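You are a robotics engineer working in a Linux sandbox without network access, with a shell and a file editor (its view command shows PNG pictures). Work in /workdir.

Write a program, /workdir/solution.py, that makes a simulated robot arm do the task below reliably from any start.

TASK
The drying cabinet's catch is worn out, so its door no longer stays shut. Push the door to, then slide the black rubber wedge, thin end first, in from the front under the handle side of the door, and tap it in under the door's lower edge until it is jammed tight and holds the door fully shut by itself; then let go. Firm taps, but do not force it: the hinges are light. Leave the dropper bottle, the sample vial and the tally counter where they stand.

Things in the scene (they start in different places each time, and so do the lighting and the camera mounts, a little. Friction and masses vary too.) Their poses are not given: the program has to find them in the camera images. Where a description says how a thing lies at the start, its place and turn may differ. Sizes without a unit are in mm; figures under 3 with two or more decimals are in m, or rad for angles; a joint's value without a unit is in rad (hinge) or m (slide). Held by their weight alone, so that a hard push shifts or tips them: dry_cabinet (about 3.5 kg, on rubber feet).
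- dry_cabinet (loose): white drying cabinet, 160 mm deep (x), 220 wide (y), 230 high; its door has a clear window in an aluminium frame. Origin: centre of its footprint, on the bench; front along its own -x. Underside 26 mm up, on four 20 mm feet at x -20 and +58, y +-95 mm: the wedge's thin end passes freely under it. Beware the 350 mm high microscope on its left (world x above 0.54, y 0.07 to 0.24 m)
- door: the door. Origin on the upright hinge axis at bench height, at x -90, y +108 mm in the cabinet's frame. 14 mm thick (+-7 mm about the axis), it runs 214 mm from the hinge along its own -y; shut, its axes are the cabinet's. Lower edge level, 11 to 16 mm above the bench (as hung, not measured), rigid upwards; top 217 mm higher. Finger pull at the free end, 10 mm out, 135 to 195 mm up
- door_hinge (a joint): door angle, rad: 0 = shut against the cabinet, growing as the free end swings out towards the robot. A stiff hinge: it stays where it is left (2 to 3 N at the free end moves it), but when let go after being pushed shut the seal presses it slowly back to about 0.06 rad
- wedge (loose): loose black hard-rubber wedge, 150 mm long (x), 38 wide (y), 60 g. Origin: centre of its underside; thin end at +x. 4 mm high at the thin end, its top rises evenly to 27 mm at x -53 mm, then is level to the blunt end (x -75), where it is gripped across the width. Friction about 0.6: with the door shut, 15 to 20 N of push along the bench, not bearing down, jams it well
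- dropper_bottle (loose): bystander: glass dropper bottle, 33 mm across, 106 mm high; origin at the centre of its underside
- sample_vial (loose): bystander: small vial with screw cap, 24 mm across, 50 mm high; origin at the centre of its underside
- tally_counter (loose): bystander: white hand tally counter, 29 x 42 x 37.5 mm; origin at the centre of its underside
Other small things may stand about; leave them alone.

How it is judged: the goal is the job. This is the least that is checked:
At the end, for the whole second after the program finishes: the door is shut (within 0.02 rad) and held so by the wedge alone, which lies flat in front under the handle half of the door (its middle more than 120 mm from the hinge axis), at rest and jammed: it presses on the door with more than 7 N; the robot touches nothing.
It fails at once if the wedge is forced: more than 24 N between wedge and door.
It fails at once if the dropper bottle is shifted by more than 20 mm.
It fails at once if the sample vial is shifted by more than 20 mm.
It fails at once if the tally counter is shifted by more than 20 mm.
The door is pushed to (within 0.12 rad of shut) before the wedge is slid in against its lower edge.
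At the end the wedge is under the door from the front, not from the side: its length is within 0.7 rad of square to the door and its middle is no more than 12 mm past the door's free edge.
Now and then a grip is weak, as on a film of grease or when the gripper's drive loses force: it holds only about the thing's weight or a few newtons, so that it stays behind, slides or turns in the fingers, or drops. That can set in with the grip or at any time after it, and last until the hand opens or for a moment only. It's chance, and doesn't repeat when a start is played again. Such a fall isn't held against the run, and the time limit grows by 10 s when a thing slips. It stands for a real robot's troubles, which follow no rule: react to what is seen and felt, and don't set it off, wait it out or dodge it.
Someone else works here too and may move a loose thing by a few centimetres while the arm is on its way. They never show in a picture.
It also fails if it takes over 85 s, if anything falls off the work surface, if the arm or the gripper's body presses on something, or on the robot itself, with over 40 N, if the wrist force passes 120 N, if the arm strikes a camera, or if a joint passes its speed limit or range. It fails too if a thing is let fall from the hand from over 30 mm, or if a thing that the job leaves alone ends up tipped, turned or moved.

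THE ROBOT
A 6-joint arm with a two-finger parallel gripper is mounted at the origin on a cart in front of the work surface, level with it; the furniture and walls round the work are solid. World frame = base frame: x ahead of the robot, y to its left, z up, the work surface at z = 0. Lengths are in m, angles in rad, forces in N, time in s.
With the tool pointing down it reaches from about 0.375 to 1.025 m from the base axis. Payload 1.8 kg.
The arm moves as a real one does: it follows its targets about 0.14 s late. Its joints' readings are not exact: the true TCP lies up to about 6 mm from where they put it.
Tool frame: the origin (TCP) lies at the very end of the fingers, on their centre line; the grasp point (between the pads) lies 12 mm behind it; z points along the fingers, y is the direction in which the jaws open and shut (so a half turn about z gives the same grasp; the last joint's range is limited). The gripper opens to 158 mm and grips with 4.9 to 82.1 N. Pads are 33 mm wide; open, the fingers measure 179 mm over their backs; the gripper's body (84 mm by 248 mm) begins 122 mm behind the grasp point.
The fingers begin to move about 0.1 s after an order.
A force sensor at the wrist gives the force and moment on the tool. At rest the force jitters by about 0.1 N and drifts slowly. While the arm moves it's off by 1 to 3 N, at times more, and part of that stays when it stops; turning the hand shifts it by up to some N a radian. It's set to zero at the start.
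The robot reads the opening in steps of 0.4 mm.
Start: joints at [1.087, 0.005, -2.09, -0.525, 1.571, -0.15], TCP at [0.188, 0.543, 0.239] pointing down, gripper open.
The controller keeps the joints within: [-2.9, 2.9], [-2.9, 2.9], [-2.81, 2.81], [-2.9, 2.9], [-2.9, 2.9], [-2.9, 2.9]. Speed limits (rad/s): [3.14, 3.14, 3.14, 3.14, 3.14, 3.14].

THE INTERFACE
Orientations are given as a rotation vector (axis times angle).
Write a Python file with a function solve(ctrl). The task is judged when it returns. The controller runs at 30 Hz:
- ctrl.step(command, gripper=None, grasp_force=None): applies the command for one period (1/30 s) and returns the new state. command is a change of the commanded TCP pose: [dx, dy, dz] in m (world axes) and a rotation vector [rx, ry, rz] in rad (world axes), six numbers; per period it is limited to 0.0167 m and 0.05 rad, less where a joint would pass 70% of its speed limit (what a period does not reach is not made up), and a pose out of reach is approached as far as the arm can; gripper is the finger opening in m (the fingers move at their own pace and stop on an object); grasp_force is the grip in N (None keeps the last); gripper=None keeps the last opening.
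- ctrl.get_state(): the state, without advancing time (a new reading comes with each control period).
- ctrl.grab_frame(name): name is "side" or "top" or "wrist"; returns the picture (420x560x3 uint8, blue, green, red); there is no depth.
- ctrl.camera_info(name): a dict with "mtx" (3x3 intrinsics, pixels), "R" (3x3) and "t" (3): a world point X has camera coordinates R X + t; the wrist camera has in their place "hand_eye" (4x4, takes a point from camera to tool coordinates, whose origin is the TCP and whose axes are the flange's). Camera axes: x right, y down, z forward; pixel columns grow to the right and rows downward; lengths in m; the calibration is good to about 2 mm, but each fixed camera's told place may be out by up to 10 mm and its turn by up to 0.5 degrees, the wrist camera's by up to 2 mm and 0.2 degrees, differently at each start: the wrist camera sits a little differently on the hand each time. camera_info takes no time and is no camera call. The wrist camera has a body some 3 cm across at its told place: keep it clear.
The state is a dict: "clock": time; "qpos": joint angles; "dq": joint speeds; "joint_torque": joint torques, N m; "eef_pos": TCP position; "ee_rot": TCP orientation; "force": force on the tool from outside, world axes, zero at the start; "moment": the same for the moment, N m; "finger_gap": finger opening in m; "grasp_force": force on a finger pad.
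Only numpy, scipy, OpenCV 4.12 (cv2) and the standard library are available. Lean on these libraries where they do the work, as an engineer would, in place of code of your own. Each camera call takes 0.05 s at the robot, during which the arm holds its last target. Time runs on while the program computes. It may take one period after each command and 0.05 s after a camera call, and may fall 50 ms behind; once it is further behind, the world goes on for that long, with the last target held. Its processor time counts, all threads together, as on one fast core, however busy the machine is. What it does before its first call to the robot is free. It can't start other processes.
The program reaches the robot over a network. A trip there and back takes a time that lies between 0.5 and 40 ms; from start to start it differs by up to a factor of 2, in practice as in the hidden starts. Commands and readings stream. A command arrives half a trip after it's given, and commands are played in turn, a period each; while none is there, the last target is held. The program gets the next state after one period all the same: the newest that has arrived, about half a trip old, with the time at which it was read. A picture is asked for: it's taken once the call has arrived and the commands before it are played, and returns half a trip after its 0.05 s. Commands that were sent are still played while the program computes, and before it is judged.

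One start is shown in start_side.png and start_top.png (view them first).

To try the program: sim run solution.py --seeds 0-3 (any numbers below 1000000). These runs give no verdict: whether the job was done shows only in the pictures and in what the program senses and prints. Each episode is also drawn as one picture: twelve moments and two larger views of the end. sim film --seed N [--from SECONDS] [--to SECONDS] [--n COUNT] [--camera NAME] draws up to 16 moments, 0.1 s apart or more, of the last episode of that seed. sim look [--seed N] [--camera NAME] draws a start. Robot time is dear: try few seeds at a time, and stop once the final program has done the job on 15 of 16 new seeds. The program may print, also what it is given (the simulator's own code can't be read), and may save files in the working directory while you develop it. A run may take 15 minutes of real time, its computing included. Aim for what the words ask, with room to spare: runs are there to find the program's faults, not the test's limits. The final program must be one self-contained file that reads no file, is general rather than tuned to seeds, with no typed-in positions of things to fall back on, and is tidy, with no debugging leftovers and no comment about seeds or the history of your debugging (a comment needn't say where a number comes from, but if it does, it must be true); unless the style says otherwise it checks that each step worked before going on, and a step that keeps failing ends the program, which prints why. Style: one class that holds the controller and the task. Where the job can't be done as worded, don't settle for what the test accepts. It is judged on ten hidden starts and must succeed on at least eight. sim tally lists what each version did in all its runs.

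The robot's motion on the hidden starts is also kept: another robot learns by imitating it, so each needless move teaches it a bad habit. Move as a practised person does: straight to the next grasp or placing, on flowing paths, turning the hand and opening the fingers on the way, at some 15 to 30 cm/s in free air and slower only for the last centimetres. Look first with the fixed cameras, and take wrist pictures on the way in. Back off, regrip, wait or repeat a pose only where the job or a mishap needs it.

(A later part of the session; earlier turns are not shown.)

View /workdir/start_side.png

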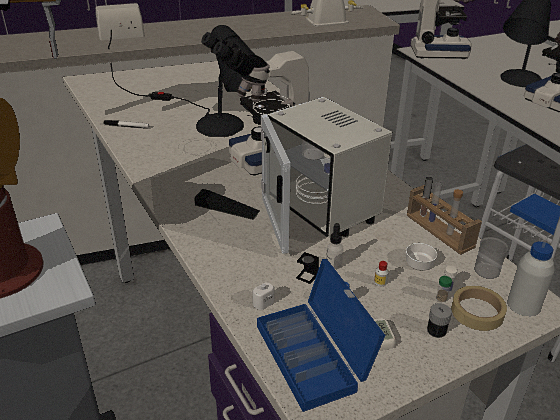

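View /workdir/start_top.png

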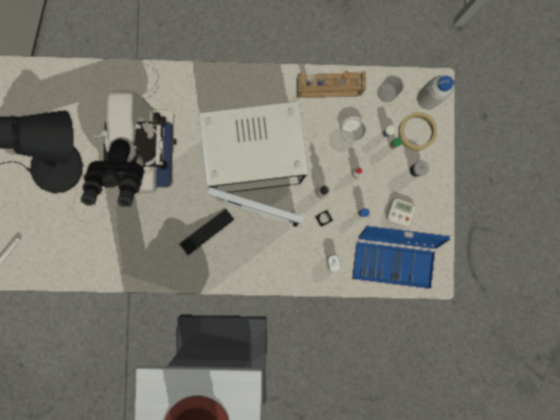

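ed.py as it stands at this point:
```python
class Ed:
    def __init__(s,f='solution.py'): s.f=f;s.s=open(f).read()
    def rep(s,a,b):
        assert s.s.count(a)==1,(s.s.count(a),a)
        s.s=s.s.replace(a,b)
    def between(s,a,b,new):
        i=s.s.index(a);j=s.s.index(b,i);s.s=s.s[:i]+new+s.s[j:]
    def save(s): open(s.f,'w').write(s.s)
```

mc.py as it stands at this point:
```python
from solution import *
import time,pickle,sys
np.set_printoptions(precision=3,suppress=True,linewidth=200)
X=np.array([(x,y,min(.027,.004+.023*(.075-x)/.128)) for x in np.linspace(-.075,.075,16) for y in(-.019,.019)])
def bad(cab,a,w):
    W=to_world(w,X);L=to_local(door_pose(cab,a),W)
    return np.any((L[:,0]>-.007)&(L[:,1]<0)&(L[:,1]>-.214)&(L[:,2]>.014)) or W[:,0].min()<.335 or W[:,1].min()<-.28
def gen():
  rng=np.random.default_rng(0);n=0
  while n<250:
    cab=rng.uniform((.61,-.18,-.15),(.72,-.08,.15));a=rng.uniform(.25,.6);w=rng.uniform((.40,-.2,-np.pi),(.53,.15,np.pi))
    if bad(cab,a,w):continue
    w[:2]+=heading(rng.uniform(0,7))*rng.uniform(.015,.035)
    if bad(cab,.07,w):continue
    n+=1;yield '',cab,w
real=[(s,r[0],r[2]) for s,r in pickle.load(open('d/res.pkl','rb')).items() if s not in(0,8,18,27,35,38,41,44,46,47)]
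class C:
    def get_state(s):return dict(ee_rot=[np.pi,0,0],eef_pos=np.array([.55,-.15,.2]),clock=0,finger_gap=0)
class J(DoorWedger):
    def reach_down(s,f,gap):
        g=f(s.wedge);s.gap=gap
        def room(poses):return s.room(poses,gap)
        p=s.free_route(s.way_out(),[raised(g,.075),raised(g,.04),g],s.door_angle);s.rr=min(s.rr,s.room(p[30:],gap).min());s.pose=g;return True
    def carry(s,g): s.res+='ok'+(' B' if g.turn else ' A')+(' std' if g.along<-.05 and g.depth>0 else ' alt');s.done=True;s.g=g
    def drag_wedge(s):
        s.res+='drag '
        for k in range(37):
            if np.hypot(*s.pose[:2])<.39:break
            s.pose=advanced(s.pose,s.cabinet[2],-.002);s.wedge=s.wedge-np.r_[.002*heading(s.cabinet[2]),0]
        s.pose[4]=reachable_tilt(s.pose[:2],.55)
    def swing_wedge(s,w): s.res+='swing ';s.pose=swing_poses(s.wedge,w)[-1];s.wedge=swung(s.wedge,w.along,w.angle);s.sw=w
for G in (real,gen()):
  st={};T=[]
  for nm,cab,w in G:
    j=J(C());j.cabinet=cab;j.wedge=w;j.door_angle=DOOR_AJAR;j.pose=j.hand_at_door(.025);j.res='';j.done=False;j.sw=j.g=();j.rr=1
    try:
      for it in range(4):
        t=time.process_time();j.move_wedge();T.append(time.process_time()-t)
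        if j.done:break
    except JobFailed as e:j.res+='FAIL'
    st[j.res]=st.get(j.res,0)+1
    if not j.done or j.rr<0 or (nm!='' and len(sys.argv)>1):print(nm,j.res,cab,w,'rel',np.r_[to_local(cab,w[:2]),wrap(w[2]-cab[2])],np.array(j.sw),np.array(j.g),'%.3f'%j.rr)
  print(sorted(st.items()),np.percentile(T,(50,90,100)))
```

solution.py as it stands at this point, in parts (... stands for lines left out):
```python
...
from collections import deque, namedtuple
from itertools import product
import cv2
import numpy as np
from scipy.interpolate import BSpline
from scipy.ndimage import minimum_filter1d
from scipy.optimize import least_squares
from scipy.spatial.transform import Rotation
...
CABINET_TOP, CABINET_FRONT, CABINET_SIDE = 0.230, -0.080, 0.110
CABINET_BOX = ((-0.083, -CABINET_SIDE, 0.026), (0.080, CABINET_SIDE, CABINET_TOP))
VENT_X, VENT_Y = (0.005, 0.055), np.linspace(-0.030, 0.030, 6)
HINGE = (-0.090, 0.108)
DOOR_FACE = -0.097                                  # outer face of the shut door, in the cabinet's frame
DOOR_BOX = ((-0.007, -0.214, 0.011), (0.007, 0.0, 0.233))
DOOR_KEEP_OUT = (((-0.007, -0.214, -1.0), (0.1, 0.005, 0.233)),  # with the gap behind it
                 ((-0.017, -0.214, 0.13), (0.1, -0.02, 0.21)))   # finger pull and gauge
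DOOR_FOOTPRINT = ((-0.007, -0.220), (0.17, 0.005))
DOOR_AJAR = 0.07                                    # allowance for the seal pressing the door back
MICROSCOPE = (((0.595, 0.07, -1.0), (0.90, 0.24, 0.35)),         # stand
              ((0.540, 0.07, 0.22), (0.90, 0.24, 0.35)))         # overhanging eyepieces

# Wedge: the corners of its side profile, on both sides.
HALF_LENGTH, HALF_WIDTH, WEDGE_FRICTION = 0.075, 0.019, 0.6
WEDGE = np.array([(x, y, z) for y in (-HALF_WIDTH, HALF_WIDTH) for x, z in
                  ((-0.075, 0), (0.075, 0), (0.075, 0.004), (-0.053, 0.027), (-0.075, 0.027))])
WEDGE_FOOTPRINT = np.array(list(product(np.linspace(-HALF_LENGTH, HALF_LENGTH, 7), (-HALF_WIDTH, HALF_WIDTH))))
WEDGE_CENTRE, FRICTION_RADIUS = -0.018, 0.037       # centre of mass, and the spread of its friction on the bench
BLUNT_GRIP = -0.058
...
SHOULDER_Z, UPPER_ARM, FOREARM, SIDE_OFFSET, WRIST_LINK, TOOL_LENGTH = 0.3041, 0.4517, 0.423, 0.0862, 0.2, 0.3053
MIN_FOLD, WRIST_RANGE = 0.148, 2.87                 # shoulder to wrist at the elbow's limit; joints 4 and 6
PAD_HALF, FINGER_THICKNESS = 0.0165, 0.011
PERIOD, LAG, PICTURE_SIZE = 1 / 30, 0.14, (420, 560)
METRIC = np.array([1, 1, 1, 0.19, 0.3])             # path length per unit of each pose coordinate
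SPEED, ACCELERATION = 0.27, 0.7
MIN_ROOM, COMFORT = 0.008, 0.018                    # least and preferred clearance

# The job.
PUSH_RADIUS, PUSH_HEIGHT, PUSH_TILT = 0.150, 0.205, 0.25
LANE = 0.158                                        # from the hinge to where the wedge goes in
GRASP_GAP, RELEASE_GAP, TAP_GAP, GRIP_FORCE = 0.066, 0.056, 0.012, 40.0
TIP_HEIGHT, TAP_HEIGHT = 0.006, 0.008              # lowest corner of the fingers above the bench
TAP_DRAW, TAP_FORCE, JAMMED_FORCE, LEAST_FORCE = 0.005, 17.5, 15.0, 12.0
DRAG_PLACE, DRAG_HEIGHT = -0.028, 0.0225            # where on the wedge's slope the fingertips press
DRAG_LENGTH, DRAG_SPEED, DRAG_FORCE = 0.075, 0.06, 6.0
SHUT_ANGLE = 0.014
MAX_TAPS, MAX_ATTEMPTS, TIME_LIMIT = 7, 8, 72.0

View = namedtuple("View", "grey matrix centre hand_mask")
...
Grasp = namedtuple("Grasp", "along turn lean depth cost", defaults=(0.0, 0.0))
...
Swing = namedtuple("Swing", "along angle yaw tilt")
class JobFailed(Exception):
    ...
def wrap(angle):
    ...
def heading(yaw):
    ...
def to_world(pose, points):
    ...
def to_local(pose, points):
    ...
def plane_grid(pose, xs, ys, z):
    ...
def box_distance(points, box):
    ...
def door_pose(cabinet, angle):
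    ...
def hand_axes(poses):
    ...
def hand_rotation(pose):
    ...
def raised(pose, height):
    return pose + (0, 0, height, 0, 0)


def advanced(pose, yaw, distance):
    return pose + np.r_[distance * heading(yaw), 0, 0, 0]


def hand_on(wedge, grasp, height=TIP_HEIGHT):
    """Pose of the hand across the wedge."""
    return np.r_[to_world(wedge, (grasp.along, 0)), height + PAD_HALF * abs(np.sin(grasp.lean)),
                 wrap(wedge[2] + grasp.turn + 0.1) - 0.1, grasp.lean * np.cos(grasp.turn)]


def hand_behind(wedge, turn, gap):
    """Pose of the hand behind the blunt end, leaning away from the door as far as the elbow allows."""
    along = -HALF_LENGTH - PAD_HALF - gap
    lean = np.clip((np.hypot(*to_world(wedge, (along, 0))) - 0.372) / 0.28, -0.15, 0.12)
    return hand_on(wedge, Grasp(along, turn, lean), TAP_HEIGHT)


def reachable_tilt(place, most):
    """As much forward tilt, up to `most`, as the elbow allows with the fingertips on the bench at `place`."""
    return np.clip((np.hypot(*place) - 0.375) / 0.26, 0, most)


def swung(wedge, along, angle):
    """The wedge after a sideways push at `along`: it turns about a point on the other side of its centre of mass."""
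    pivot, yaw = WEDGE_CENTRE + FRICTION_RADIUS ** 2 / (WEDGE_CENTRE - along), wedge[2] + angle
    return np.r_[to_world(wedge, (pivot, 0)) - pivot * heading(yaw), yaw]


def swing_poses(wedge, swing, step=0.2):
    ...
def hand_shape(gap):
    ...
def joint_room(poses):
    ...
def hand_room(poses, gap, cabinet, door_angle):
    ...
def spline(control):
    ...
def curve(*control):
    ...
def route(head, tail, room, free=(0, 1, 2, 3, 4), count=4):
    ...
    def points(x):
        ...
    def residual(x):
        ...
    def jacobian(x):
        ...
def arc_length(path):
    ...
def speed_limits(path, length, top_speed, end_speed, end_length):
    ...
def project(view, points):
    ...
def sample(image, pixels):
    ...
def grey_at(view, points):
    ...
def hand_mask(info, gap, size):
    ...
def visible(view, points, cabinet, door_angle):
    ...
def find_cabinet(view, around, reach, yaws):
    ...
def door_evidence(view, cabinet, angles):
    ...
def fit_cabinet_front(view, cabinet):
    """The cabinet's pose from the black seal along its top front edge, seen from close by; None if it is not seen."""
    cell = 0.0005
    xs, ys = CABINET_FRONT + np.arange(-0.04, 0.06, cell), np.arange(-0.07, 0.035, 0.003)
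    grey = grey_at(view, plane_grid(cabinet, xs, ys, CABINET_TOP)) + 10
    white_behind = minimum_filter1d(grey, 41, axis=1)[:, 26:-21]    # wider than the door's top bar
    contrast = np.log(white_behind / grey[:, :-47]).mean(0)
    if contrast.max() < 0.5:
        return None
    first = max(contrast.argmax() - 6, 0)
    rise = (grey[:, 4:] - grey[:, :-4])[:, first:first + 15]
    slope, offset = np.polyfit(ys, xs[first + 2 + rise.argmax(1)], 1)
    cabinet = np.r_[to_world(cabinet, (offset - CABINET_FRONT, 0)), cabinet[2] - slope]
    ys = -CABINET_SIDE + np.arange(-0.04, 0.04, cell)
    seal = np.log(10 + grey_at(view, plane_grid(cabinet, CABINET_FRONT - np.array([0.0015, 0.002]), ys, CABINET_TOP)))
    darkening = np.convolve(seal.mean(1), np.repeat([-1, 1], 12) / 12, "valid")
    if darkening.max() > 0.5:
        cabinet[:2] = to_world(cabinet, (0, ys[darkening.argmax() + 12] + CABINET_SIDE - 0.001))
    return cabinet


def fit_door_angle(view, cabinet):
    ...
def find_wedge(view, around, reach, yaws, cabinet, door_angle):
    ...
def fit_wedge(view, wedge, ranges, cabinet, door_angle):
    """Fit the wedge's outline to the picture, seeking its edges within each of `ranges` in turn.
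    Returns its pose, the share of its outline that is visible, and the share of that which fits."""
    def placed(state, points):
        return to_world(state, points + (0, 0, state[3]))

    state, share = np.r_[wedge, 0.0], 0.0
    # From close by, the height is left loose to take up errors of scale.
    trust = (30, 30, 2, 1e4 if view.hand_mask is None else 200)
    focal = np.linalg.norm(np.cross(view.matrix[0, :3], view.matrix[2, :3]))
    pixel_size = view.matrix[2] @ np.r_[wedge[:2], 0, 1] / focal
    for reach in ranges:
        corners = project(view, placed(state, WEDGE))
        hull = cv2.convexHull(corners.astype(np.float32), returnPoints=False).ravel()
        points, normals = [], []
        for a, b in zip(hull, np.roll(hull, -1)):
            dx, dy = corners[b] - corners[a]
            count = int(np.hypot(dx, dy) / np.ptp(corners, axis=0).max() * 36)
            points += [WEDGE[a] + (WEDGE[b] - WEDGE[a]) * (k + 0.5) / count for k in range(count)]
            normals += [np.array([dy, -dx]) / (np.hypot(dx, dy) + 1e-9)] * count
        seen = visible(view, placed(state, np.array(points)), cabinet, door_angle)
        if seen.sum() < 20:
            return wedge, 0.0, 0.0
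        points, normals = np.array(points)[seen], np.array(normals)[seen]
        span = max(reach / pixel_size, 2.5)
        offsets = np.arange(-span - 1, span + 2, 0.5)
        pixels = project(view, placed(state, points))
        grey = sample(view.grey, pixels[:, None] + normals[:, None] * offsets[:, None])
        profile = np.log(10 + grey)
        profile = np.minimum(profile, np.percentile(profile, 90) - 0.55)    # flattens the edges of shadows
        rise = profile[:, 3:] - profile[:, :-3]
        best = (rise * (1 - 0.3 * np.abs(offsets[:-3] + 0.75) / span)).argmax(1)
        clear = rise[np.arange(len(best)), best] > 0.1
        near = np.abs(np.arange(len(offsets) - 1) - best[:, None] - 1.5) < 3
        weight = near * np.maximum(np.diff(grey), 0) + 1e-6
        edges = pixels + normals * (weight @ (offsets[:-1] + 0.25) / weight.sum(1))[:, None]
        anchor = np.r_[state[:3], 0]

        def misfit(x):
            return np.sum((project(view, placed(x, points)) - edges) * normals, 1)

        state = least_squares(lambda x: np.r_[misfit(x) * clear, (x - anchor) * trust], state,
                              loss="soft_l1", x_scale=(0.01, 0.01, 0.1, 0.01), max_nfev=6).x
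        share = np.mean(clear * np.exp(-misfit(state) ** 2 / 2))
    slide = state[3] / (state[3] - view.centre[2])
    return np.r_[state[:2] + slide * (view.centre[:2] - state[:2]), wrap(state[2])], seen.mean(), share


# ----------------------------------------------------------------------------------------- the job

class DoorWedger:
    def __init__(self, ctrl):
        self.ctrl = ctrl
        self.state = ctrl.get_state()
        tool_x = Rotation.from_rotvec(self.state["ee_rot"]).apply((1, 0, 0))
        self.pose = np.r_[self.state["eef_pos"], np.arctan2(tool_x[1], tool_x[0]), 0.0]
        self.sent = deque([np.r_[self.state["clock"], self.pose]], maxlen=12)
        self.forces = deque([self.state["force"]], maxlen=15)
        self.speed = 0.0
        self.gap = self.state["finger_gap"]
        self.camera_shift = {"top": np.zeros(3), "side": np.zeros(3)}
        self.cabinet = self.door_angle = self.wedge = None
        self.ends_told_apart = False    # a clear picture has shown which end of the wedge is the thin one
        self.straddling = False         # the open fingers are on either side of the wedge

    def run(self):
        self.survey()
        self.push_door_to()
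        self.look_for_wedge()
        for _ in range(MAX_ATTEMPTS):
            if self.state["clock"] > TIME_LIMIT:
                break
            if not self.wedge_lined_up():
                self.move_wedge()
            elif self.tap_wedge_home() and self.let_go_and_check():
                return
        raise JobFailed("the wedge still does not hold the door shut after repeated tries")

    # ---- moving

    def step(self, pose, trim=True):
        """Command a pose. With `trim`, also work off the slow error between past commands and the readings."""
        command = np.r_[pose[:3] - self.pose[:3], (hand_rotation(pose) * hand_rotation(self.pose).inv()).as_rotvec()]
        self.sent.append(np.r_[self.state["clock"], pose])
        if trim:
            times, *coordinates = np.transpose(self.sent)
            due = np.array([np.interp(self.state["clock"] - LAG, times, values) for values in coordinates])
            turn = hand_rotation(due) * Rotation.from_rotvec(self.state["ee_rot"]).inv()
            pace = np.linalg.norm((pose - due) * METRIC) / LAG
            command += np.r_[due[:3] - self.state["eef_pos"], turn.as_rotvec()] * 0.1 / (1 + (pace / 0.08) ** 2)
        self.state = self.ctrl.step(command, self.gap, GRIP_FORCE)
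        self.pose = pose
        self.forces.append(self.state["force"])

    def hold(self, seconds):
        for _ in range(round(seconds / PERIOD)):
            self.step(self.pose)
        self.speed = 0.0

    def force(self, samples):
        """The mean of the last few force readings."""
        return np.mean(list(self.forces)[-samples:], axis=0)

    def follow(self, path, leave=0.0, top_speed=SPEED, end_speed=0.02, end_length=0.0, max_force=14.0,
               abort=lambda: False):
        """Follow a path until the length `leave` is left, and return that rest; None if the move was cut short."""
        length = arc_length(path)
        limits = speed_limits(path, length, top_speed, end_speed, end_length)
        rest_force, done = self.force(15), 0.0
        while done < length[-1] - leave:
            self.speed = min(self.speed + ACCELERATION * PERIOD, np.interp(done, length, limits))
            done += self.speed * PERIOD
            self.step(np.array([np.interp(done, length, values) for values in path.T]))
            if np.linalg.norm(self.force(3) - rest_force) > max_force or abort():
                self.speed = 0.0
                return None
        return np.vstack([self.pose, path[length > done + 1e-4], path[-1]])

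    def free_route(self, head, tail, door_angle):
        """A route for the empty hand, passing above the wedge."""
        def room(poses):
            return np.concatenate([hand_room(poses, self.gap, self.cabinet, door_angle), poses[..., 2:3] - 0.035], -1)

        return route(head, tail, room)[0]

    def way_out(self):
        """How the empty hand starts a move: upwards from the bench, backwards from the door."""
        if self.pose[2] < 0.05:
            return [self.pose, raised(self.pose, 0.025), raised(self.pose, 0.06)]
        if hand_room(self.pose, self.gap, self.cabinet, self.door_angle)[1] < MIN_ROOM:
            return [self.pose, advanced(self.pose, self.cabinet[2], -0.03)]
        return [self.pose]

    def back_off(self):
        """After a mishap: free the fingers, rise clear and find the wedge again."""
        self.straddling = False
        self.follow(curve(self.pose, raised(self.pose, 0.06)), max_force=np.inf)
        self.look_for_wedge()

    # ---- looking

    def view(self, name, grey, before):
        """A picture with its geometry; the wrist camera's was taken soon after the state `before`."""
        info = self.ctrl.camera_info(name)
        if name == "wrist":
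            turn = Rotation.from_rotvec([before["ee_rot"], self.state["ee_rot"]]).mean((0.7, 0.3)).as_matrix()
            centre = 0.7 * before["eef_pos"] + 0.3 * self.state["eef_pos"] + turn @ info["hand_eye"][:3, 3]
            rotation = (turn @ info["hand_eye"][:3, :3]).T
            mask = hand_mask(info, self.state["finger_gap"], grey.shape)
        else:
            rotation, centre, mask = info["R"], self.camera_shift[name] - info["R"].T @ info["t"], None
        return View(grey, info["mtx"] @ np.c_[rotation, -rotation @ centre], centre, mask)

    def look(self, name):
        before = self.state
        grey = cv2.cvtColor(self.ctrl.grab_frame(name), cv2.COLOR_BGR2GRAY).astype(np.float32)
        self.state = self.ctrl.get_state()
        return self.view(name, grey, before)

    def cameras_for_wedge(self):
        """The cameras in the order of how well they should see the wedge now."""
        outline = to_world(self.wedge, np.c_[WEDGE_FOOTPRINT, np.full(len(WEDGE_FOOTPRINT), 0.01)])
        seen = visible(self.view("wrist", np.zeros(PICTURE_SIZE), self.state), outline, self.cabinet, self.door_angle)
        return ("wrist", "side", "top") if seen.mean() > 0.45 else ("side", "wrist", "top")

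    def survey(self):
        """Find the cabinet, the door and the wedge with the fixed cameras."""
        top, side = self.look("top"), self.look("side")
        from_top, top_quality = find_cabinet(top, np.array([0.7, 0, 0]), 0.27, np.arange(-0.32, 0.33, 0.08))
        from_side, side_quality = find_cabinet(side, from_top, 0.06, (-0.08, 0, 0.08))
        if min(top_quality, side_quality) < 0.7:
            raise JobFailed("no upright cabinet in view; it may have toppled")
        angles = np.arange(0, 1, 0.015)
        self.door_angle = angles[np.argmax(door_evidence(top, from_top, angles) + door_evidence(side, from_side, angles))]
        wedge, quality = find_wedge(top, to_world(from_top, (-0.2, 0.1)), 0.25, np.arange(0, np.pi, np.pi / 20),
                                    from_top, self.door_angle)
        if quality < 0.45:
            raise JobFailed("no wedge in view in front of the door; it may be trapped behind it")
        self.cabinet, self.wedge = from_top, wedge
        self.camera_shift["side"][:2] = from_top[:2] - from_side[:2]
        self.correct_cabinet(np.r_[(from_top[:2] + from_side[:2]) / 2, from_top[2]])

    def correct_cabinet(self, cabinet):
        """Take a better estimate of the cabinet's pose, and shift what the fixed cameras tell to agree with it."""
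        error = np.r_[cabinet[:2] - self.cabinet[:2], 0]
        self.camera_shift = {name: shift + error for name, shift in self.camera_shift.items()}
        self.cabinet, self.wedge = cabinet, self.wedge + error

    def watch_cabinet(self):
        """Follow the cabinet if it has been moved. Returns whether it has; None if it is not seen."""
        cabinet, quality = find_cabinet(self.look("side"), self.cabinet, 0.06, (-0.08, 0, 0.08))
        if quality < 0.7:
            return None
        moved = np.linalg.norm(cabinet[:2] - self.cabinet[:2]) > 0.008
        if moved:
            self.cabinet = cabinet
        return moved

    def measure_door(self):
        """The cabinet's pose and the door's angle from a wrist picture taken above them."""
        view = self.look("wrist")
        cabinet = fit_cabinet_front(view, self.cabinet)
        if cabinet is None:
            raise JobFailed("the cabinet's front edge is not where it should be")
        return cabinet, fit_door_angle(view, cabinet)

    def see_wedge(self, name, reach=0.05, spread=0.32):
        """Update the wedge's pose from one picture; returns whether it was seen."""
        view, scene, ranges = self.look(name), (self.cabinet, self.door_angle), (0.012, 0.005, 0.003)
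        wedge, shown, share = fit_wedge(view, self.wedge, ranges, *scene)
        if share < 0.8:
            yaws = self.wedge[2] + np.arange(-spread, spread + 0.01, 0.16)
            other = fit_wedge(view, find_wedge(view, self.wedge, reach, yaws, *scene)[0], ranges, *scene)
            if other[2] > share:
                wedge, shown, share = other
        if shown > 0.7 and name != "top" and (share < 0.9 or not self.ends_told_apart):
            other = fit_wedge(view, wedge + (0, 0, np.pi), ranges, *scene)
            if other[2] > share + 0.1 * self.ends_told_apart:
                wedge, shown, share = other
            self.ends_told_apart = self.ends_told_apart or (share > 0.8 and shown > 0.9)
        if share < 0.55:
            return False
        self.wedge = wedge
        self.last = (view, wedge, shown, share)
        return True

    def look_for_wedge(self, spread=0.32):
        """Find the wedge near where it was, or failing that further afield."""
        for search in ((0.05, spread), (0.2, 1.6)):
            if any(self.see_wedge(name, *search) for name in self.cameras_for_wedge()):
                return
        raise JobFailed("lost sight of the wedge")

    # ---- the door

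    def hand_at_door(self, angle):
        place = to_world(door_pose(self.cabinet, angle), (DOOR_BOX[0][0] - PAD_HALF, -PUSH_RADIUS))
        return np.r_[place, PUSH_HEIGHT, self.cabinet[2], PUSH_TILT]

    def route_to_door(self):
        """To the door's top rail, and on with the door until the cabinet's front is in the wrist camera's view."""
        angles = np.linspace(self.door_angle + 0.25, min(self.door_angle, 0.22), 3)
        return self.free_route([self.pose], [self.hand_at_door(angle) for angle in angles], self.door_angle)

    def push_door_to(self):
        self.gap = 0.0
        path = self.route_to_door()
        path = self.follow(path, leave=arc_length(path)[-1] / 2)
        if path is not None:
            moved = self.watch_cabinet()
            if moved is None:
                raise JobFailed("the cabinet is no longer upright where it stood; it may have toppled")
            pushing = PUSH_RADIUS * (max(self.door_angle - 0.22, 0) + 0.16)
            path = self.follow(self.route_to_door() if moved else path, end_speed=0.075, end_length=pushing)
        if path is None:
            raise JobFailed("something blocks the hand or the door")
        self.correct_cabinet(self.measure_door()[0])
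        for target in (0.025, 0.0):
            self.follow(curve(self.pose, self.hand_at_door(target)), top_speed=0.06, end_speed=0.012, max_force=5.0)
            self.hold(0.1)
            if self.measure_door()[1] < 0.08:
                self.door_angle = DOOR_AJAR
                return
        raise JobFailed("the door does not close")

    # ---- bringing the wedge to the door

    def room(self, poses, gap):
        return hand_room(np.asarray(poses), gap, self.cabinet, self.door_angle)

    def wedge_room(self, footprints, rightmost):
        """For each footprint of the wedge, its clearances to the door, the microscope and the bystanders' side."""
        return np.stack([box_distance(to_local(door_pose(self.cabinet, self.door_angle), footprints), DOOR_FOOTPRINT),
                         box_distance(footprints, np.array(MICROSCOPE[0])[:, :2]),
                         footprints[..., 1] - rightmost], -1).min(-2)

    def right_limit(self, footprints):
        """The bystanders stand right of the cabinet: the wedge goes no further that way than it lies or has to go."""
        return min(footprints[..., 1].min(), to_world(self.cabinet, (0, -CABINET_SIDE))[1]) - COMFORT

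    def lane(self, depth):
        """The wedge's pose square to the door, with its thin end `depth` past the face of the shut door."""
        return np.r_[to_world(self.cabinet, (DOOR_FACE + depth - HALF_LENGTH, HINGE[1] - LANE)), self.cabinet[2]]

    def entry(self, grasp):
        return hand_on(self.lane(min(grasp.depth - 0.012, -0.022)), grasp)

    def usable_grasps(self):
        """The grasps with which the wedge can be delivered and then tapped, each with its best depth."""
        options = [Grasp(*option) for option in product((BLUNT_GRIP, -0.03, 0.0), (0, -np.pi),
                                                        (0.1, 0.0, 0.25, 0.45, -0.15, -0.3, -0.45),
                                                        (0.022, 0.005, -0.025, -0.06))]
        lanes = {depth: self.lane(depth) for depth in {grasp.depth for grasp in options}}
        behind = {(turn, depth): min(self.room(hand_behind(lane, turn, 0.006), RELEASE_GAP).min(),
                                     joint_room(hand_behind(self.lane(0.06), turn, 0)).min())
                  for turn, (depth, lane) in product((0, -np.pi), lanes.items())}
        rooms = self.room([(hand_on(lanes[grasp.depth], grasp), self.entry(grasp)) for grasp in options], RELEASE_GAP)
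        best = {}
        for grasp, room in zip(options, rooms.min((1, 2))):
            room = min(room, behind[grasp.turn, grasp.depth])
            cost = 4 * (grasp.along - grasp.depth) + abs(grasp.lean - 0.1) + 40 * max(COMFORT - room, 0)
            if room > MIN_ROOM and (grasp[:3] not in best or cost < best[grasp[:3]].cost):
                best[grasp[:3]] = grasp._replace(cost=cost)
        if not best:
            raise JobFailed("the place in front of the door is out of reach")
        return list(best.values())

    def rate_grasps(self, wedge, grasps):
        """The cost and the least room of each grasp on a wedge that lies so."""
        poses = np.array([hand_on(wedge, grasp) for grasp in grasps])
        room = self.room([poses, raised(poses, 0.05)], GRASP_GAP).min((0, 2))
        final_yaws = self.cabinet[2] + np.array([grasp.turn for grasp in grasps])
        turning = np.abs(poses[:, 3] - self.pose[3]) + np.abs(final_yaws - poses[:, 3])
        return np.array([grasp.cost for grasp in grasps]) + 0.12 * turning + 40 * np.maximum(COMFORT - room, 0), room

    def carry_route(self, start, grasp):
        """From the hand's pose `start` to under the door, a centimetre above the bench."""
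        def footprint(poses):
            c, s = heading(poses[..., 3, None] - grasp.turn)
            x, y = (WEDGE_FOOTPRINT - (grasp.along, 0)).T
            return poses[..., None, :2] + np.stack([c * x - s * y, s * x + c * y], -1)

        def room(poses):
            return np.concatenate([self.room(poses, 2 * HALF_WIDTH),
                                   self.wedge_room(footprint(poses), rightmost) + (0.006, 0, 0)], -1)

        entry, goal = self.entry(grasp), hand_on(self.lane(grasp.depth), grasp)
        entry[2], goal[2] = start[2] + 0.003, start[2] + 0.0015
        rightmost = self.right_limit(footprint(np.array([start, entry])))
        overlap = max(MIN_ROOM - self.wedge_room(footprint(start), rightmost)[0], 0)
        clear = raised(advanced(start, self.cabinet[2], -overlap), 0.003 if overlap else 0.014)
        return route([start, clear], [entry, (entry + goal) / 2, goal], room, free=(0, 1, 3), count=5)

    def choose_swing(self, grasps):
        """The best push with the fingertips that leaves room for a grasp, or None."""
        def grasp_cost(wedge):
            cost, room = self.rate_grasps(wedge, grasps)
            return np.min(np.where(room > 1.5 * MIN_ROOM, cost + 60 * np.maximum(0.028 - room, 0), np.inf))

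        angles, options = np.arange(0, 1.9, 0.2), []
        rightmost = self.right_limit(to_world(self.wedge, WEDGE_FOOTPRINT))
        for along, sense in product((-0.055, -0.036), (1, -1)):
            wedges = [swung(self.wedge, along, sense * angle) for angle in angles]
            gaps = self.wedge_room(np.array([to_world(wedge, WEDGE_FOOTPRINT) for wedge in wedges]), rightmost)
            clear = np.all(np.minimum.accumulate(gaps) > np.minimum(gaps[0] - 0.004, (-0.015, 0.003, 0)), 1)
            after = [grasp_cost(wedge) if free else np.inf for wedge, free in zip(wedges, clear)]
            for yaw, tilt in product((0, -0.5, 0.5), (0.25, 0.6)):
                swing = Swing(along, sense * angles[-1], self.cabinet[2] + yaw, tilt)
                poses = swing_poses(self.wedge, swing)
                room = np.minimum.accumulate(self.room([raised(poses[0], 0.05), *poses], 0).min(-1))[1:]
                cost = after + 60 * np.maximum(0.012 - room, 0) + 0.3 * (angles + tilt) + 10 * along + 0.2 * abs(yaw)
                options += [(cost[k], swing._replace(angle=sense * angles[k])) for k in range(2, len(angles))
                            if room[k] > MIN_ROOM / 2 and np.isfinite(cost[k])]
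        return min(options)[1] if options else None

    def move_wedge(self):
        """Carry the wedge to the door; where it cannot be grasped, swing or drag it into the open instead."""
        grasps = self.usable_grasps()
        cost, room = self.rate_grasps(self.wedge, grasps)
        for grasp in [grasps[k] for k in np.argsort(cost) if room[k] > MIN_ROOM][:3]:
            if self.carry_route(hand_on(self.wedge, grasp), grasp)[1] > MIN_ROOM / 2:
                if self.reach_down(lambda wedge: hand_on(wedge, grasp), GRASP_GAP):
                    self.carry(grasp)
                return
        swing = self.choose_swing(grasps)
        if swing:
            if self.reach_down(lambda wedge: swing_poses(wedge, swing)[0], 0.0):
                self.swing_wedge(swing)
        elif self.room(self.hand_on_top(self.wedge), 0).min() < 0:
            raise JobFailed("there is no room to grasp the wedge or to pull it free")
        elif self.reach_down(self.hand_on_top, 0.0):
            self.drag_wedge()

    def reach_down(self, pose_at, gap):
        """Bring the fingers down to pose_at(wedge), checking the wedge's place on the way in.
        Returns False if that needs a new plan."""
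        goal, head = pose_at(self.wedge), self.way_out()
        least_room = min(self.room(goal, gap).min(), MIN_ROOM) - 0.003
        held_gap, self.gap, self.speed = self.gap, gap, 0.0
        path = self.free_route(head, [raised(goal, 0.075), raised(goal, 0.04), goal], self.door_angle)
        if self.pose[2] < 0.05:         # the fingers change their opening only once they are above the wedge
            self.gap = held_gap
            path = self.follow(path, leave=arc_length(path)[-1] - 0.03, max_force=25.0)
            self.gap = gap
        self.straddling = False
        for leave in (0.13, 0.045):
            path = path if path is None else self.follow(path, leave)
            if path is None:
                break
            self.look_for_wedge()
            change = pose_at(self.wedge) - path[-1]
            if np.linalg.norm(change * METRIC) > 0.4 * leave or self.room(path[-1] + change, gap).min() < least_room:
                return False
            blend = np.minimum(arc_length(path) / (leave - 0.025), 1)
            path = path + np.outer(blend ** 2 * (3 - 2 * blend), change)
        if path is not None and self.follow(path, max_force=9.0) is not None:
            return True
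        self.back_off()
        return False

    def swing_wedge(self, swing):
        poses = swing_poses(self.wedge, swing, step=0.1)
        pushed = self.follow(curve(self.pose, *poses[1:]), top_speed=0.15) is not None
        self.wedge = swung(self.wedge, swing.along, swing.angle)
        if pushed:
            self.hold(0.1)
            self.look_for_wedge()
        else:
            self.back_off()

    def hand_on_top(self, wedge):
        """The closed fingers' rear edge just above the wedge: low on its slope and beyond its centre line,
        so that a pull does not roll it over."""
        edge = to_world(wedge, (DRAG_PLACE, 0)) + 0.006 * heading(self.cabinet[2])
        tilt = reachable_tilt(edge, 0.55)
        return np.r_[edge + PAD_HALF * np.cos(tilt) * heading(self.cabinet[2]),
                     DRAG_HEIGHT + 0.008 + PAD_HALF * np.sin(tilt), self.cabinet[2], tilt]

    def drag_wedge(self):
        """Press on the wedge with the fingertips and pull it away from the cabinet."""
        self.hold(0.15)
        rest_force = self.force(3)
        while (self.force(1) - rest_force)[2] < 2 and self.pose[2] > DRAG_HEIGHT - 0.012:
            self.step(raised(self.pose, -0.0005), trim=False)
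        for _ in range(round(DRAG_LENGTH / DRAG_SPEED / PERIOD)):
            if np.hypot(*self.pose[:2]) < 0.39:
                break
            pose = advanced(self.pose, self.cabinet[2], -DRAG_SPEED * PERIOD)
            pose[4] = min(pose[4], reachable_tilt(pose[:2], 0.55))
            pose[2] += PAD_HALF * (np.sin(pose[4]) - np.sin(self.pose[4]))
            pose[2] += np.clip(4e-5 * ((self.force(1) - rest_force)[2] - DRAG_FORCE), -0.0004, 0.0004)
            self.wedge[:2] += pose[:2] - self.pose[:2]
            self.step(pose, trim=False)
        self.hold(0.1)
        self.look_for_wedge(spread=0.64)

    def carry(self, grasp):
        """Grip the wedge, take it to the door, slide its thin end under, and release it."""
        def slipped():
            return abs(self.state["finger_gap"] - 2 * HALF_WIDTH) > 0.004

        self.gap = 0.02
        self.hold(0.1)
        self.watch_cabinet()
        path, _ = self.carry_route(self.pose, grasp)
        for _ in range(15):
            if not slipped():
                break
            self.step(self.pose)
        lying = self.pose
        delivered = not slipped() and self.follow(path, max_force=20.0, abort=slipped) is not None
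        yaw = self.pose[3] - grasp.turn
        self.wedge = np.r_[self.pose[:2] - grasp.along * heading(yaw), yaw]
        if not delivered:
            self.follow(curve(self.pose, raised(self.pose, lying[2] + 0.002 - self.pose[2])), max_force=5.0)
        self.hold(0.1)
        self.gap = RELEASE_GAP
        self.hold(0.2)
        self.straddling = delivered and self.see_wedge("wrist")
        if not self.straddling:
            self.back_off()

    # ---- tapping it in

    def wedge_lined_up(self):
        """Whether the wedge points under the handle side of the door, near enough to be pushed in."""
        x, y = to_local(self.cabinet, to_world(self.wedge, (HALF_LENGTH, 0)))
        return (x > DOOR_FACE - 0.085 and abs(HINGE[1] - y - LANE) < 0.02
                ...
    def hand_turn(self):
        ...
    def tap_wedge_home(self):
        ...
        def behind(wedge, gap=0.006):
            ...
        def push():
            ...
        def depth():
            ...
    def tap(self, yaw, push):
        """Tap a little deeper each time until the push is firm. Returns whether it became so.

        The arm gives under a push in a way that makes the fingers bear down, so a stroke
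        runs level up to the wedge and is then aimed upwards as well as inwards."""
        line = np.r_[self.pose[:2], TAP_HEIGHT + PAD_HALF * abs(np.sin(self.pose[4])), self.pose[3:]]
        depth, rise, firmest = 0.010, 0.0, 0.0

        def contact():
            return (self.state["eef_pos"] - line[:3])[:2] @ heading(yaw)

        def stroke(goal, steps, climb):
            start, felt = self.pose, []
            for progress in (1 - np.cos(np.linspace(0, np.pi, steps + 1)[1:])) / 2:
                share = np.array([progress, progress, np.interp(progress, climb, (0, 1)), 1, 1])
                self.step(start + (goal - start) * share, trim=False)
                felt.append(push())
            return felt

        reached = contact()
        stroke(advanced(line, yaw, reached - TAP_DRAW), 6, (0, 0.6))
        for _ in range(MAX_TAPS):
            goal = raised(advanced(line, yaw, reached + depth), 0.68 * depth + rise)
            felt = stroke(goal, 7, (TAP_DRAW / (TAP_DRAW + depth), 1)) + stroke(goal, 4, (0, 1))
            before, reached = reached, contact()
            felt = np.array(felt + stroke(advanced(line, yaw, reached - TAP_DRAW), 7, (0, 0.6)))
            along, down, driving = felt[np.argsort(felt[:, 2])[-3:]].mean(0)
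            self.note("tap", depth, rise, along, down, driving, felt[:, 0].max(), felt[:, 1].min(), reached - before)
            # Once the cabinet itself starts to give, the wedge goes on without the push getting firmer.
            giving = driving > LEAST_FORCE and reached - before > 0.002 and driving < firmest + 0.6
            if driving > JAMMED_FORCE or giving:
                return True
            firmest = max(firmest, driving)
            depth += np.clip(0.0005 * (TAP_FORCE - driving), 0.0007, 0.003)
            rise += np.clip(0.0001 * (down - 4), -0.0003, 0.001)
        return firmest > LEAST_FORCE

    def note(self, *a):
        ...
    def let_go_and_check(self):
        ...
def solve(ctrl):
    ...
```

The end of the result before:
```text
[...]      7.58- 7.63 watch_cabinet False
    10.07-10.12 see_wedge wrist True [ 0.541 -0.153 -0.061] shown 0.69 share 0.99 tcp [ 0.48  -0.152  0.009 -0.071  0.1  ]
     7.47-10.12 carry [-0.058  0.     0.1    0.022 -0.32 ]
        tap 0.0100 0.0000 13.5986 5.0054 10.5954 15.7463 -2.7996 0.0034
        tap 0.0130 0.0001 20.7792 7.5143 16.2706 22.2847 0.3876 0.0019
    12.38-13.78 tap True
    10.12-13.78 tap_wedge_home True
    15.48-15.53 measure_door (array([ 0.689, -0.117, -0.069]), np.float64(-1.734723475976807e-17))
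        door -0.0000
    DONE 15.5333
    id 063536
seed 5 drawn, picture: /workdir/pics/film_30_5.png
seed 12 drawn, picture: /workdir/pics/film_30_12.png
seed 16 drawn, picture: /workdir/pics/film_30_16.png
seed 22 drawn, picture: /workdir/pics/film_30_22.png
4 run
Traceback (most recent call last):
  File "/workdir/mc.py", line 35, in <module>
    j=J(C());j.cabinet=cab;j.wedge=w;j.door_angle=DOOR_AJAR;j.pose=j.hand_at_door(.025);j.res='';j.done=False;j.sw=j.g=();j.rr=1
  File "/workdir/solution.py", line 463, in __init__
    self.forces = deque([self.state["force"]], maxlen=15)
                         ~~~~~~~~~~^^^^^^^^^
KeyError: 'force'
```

```bash
cd /workdir; python3 - <<'E'
from ed import *
e=Ed()
e.rep("MICROSCOPE = (","BENCH_EDGE = 0.345                                  # world x of the bench's front edge\nMICROSCOPE = (")
e.between("def hand_on(","def hand_behind",'''def hand_on(wedge, grasp, height=TIP_HEIGHT):
    """Pose of the hand across the wedge, with the yaw that is nearest the middle of the last joint's range."""
    x, y = to_world(wedge, (grasp.along, 0))
    middle = np.arctan2(y, x) - SIDE_OFFSET / np.hypot(x, y)
    return np.array([x, y, height + PAD_HALF * abs(np.sin(grasp.lean)),
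                     middle + wrap(wedge[2] + grasp.turn - middle), grasp.lean * np.cos(grasp.turn)])


def wedge_in_hand(poses, grasp):
    yaw = poses[..., 3] - grasp.turn
    return np.stack([poses[..., 0] - grasp.along * np.cos(yaw), poses[..., 1] - grasp.along * np.sin(yaw), yaw], -1)


def footprints(wedges):
    """Points along both sides of the wedge, for any number of its poses."""
    (c, s), (x, y) = heading(wedges[..., 2:]), WEDGE_FOOTPRINT.T
    return wedges[..., None, :2] + np.stack([c * x - s * y, s * x + c * y], -1)


''')
e.between("    def wedge_room(","    def lane(",'''    def wedge_room(self, wedges, rightmost):
        """For each pose of the wedge, its clearances to the door, the microscope and the bystanders' side,
        and how safely its centre of mass lies on the bench."""
        points = footprints(wedges)
        sides = [box_distance(to_local(door_pose(self.cabinet, self.door_angle), points), DOOR_FOOTPRINT),
                 box_distance(points, np.array(MICROSCOPE[0])[:, :2]), points[..., 1] - rightmost]
        return np.stack([*np.min(sides, -1), on_bench(wedges) + MIN_ROOM], -1)

    def right_limit(self, *wedges):
        """The bystanders stand right of the cabinet: the wedge goes no further that way than in these poses."""
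        return min(footprints(np.array(wedges))[..., 1].min(), to_world(self.cabinet, (0, -CABINET_SIDE))[1]) - COMFORT

''')
e.rep("def hand_behind(",'''def on_bench(wedges):
    """By how much the wedge's centre of mass lies more than 2 cm inside the bench's edge."""
    return wedges[..., 0] + WEDGE_CENTRE * np.cos(wedges[..., 2]) - BENCH_EDGE - 0.02


def hand_behind(''')
e.between("        def footprint(poses):","        clear = raised(adv",'''        def room(poses):
            wedge_room = self.wedge_room(wedge_in_hand(poses, grasp), rightmost) + (0.006, 0, 0, 0)
            return np.concatenate([self.room(poses, 2 * HALF_WIDTH), wedge_room], -1)

        entry, goal = self.entry(grasp), hand_on(self.lane(grasp.depth), grasp)
        entry[2], goal[2] = start[2] + 0.004, start[2] + 0.0015
        rightmost = self.right_limit(wedge_in_hand(start, grasp), wedge_in_hand(entry, grasp))
        overlap = max(MIN_ROOM - self.wedge_room(wedge_in_hand(start, grasp), rightmost)[0], 0)
''')
e.rep("0.003 if overlap else 0.014","0.003 if overlap else 0.011")
e.rep("self.right_limit(to_world(self.wedge, WEDGE_FOOTPRINT))","self.right_limit(self.wedge)")
e.rep("self.wedge_room(np.array([to_world(wedge, WEDGE_FOOTPRINT) for wedge in wedges]), rightmost)","self.wedge_room(np.array(wedges), rightmost)")
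e.rep("(-0.015, 0.003, 0))","(-0.015, 0.003, 0, 0.025))")
e.rep("""joint_room(hand_behind(self.lane(0.06), turn, 0)).min())""","""joint_room(hand_behind(self.lane(0.06), turn, 0)).min(), on_bench(lane) - 0.005)""")
e.rep("if np.hypot(*self.pose[:2]) < 0.39:","if np.hypot(*self.pose[:2]) < 0.39 or on_bench(self.wedge) < 0.015:")
e.between("        lying = self.pose\n","    # ---- tapping",'''        set_down = self.pose[2] + 0.002
        if not slipped() and self.follow(path, max_force=18.0, abort=slipped) is None:
            if self.pose[2] > set_down and (self.force(2) - self.force(15))[2] < 5:
                self.follow(curve(self.pose, raised(self.pose, set_down - self.pose[2])), max_force=5.0)
        self.wedge = wedge_in_hand(self.pose, grasp)
        self.gap = RELEASE_GAP
        self.hold(0.27)
        if self.see_wedge("wrist"):
            x, y = to_local(self.wedge, self.pose[:2])
            self.straddling = abs(y) < 0.008 and x < HALF_LENGTH
        else:
            self.back_off()

''')
e.rep("""        return ("wrist", "side", "top") if seen.mean() > 0.45 else ("side", "wrist", "top")""","""        return ("wrist", "side") if seen.mean() > 0.45 and self.ends_told_apart else ("side", "wrist")""")
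e.rep("""if shown > 0.7 and name != "top" and (share""","if shown > 0.7 and (share")
e.rep("""            if any(self.see_wedge(name, *search) for name in self.cameras_for_wedge()):
                return
""","""            seen = False
            for name in self.cameras_for_wedge():
                seen = self.see_wedge(name, *search) or seen
                if seen and self.ends_told_apart:
                    break
            if seen:
                return
""")
e.rep("if share < 0.55:","if share < 0.62:")
e.between("    seal = np.log(10 + grey_at","    return cabinet\n",'''    seal, top = np.log(10 + grey_at(view, plane_grid(cabinet, CABINET_FRONT + np.array([-0.0017, 0.004]), ys, CABINET_TOP))).T
    seal_start = np.convolve(top - seal, np.repeat([1, -1], 16) / 16, "valid")
    if seal_start.max() > 0.5:
        cabinet[:2] = to_world(cabinet, (0, ys[seal_start.argmax() + 16] + CABINET_SIDE - 0.001))
''')
e.between("            # Once the cabinet itself","            depth += np.clip",'''            # Once the cabinet itself starts to give, the wedge goes on without the push getting firmer.
            given = given + reached - before if driving - firmest < 300 * (reached - before) else 0.0
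            firmest = max(firmest, driving)
            if driving > JAMMED_FORCE or given > (0.003 if driving > 0.8 * JAMMED_FORCE else 0.009):
                break
''')
e.rep("depth, rise, firmest = 0.010, 0.0, 0.0","depth, rise, firmest, given = 0.010, 0.0, 0.0, 0.0")
e.rep("17.5, 15.0, 12.0","17.5, 15.0, 10.5")
e.save()
e=Ed('mc.py');e.rep("clock=0,","clock=0,force=np.zeros(3),");e.rep("<.39:break","<.39 or on_bench(s.wedge)<.015:break");e.save()
E
python3 mc.py
cat > t5.py <<'E'
import pickle,glob
from solution import *
np.set_printoptions(precision=4,suppress=True)
for n in '128980 634004 569575 063536 292287 198203 982286 103830'.split():
    L=pickle.load(open(f'd/r{n}.pkl','rb'));c=L['ev'][0][2]
    for i in (3,4,-1):
        v=View(*L['fr'][i][2]);v=v._replace(grey=v.grey.astype('f4'));f=fit_cabinet_front(v,c+(0.005,.012,0))
        print(n,i,f, None if f is None else round(fit_door_angle(v,f),3),end=' | ')
    print()
E
python3 t5.py
```

```text
45 FAIL [ 0.596 -0.136  0.094] [0.489 0.058 2.587] rel [-0.088  0.203  2.493] [] [] 1.000
[('FAIL', 1), ('ok A alt', 2), ('ok A std', 20), ('ok B alt', 9), ('swing ok A std', 16)] [0.075 0.129 0.174]
 FAIL [ 0.688 -0.087 -0.116] [ 0.554  0.131 -3.049] rel [-0.158  0.201 -2.934] [] [] 1.000
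 FAIL [ 0.673 -0.139 -0.122] [ 0.552  0.151 -3.123] rel [-0.155  0.274 -3.001] [] [] 1.000
 drag ok B alt [ 0.646 -0.132 -0.142] [ 0.522  0.014 -3.111] rel [-0.144  0.127 -2.969] [] [ 0.    -3.142  0.1   -0.06   0.24 ] -0.007
[('FAIL', 2), ('drag ok A alt', 2), ('drag ok A std', 1), ('drag ok B alt', 2), ('drag swing ok A std', 2), ('ok A alt', 13), ('ok A std', 115), ('ok B alt', 31), ('ok B std', 5), ('swing ok A alt', 1), ('swing ok A std', 76)] [0.075 0.131 0.193]
128980 3 [ 0.6212 -0.1195 -0.0515] 0.218 | 128980 4 [ 0.6215 -0.124  -0.0515] 0.044 | 128980 -1 [ 0.6258 -0.1242 -0.0472] 0.004 | 
634004 3 [ 0.7009 -0.1072  0.0498] 0.226 | 634004 4 [ 0.7011 -0.1072  0.0475] 0.031 | 634004 -1 [ 0.7129 -0.1076  0.0917] -0.006 | 
569575 3 [ 0.6582 -0.1487 -0.0972] 0.012 | 569575 4 [ 0.6585 -0.1487 -0.1034] 0.032 | 569575 -1 [ 0.6574 -0.1486 -0.0994] 0.001 | 
063536 3 [ 0.691  -0.1163 -0.0692] 0.23 | 063536 4 [ 0.6911 -0.1164 -0.0643] 0.029 | 063536 -1 [ 0.6892 -0.1167 -0.0654] -0.0 | 
292287 3 [ 0.6353 -0.1309  0.0358] 0.232 | 292287 4 [ 0.6349 -0.1304  0.0357] 0.012 | 292287 -1 [ 0.6339 -0.133   0.0327] 0.005 | 
198203 3 [ 0.6977 -0.1547 -0.1244] 0.214 | 198203 4 [ 0.6973 -0.1542 -0.1244] 0.027 | 198203 -1 None None | 
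982286 3 [ 0.6392 -0.149   0.1314] 0.286 | 982286 4 [ 0.6385 -0.1476  0.1335] 0.031 | 982286 -1 [ 0.6404 -0.1489  0.1415] -0.001 | 
103830 3 [ 0.6617 -0.1238 -0.0005] 0.298 | 103830 4 [ 0.6618 -0.1228  0.003 ] 0.017 | 103830 -1 None None |
```

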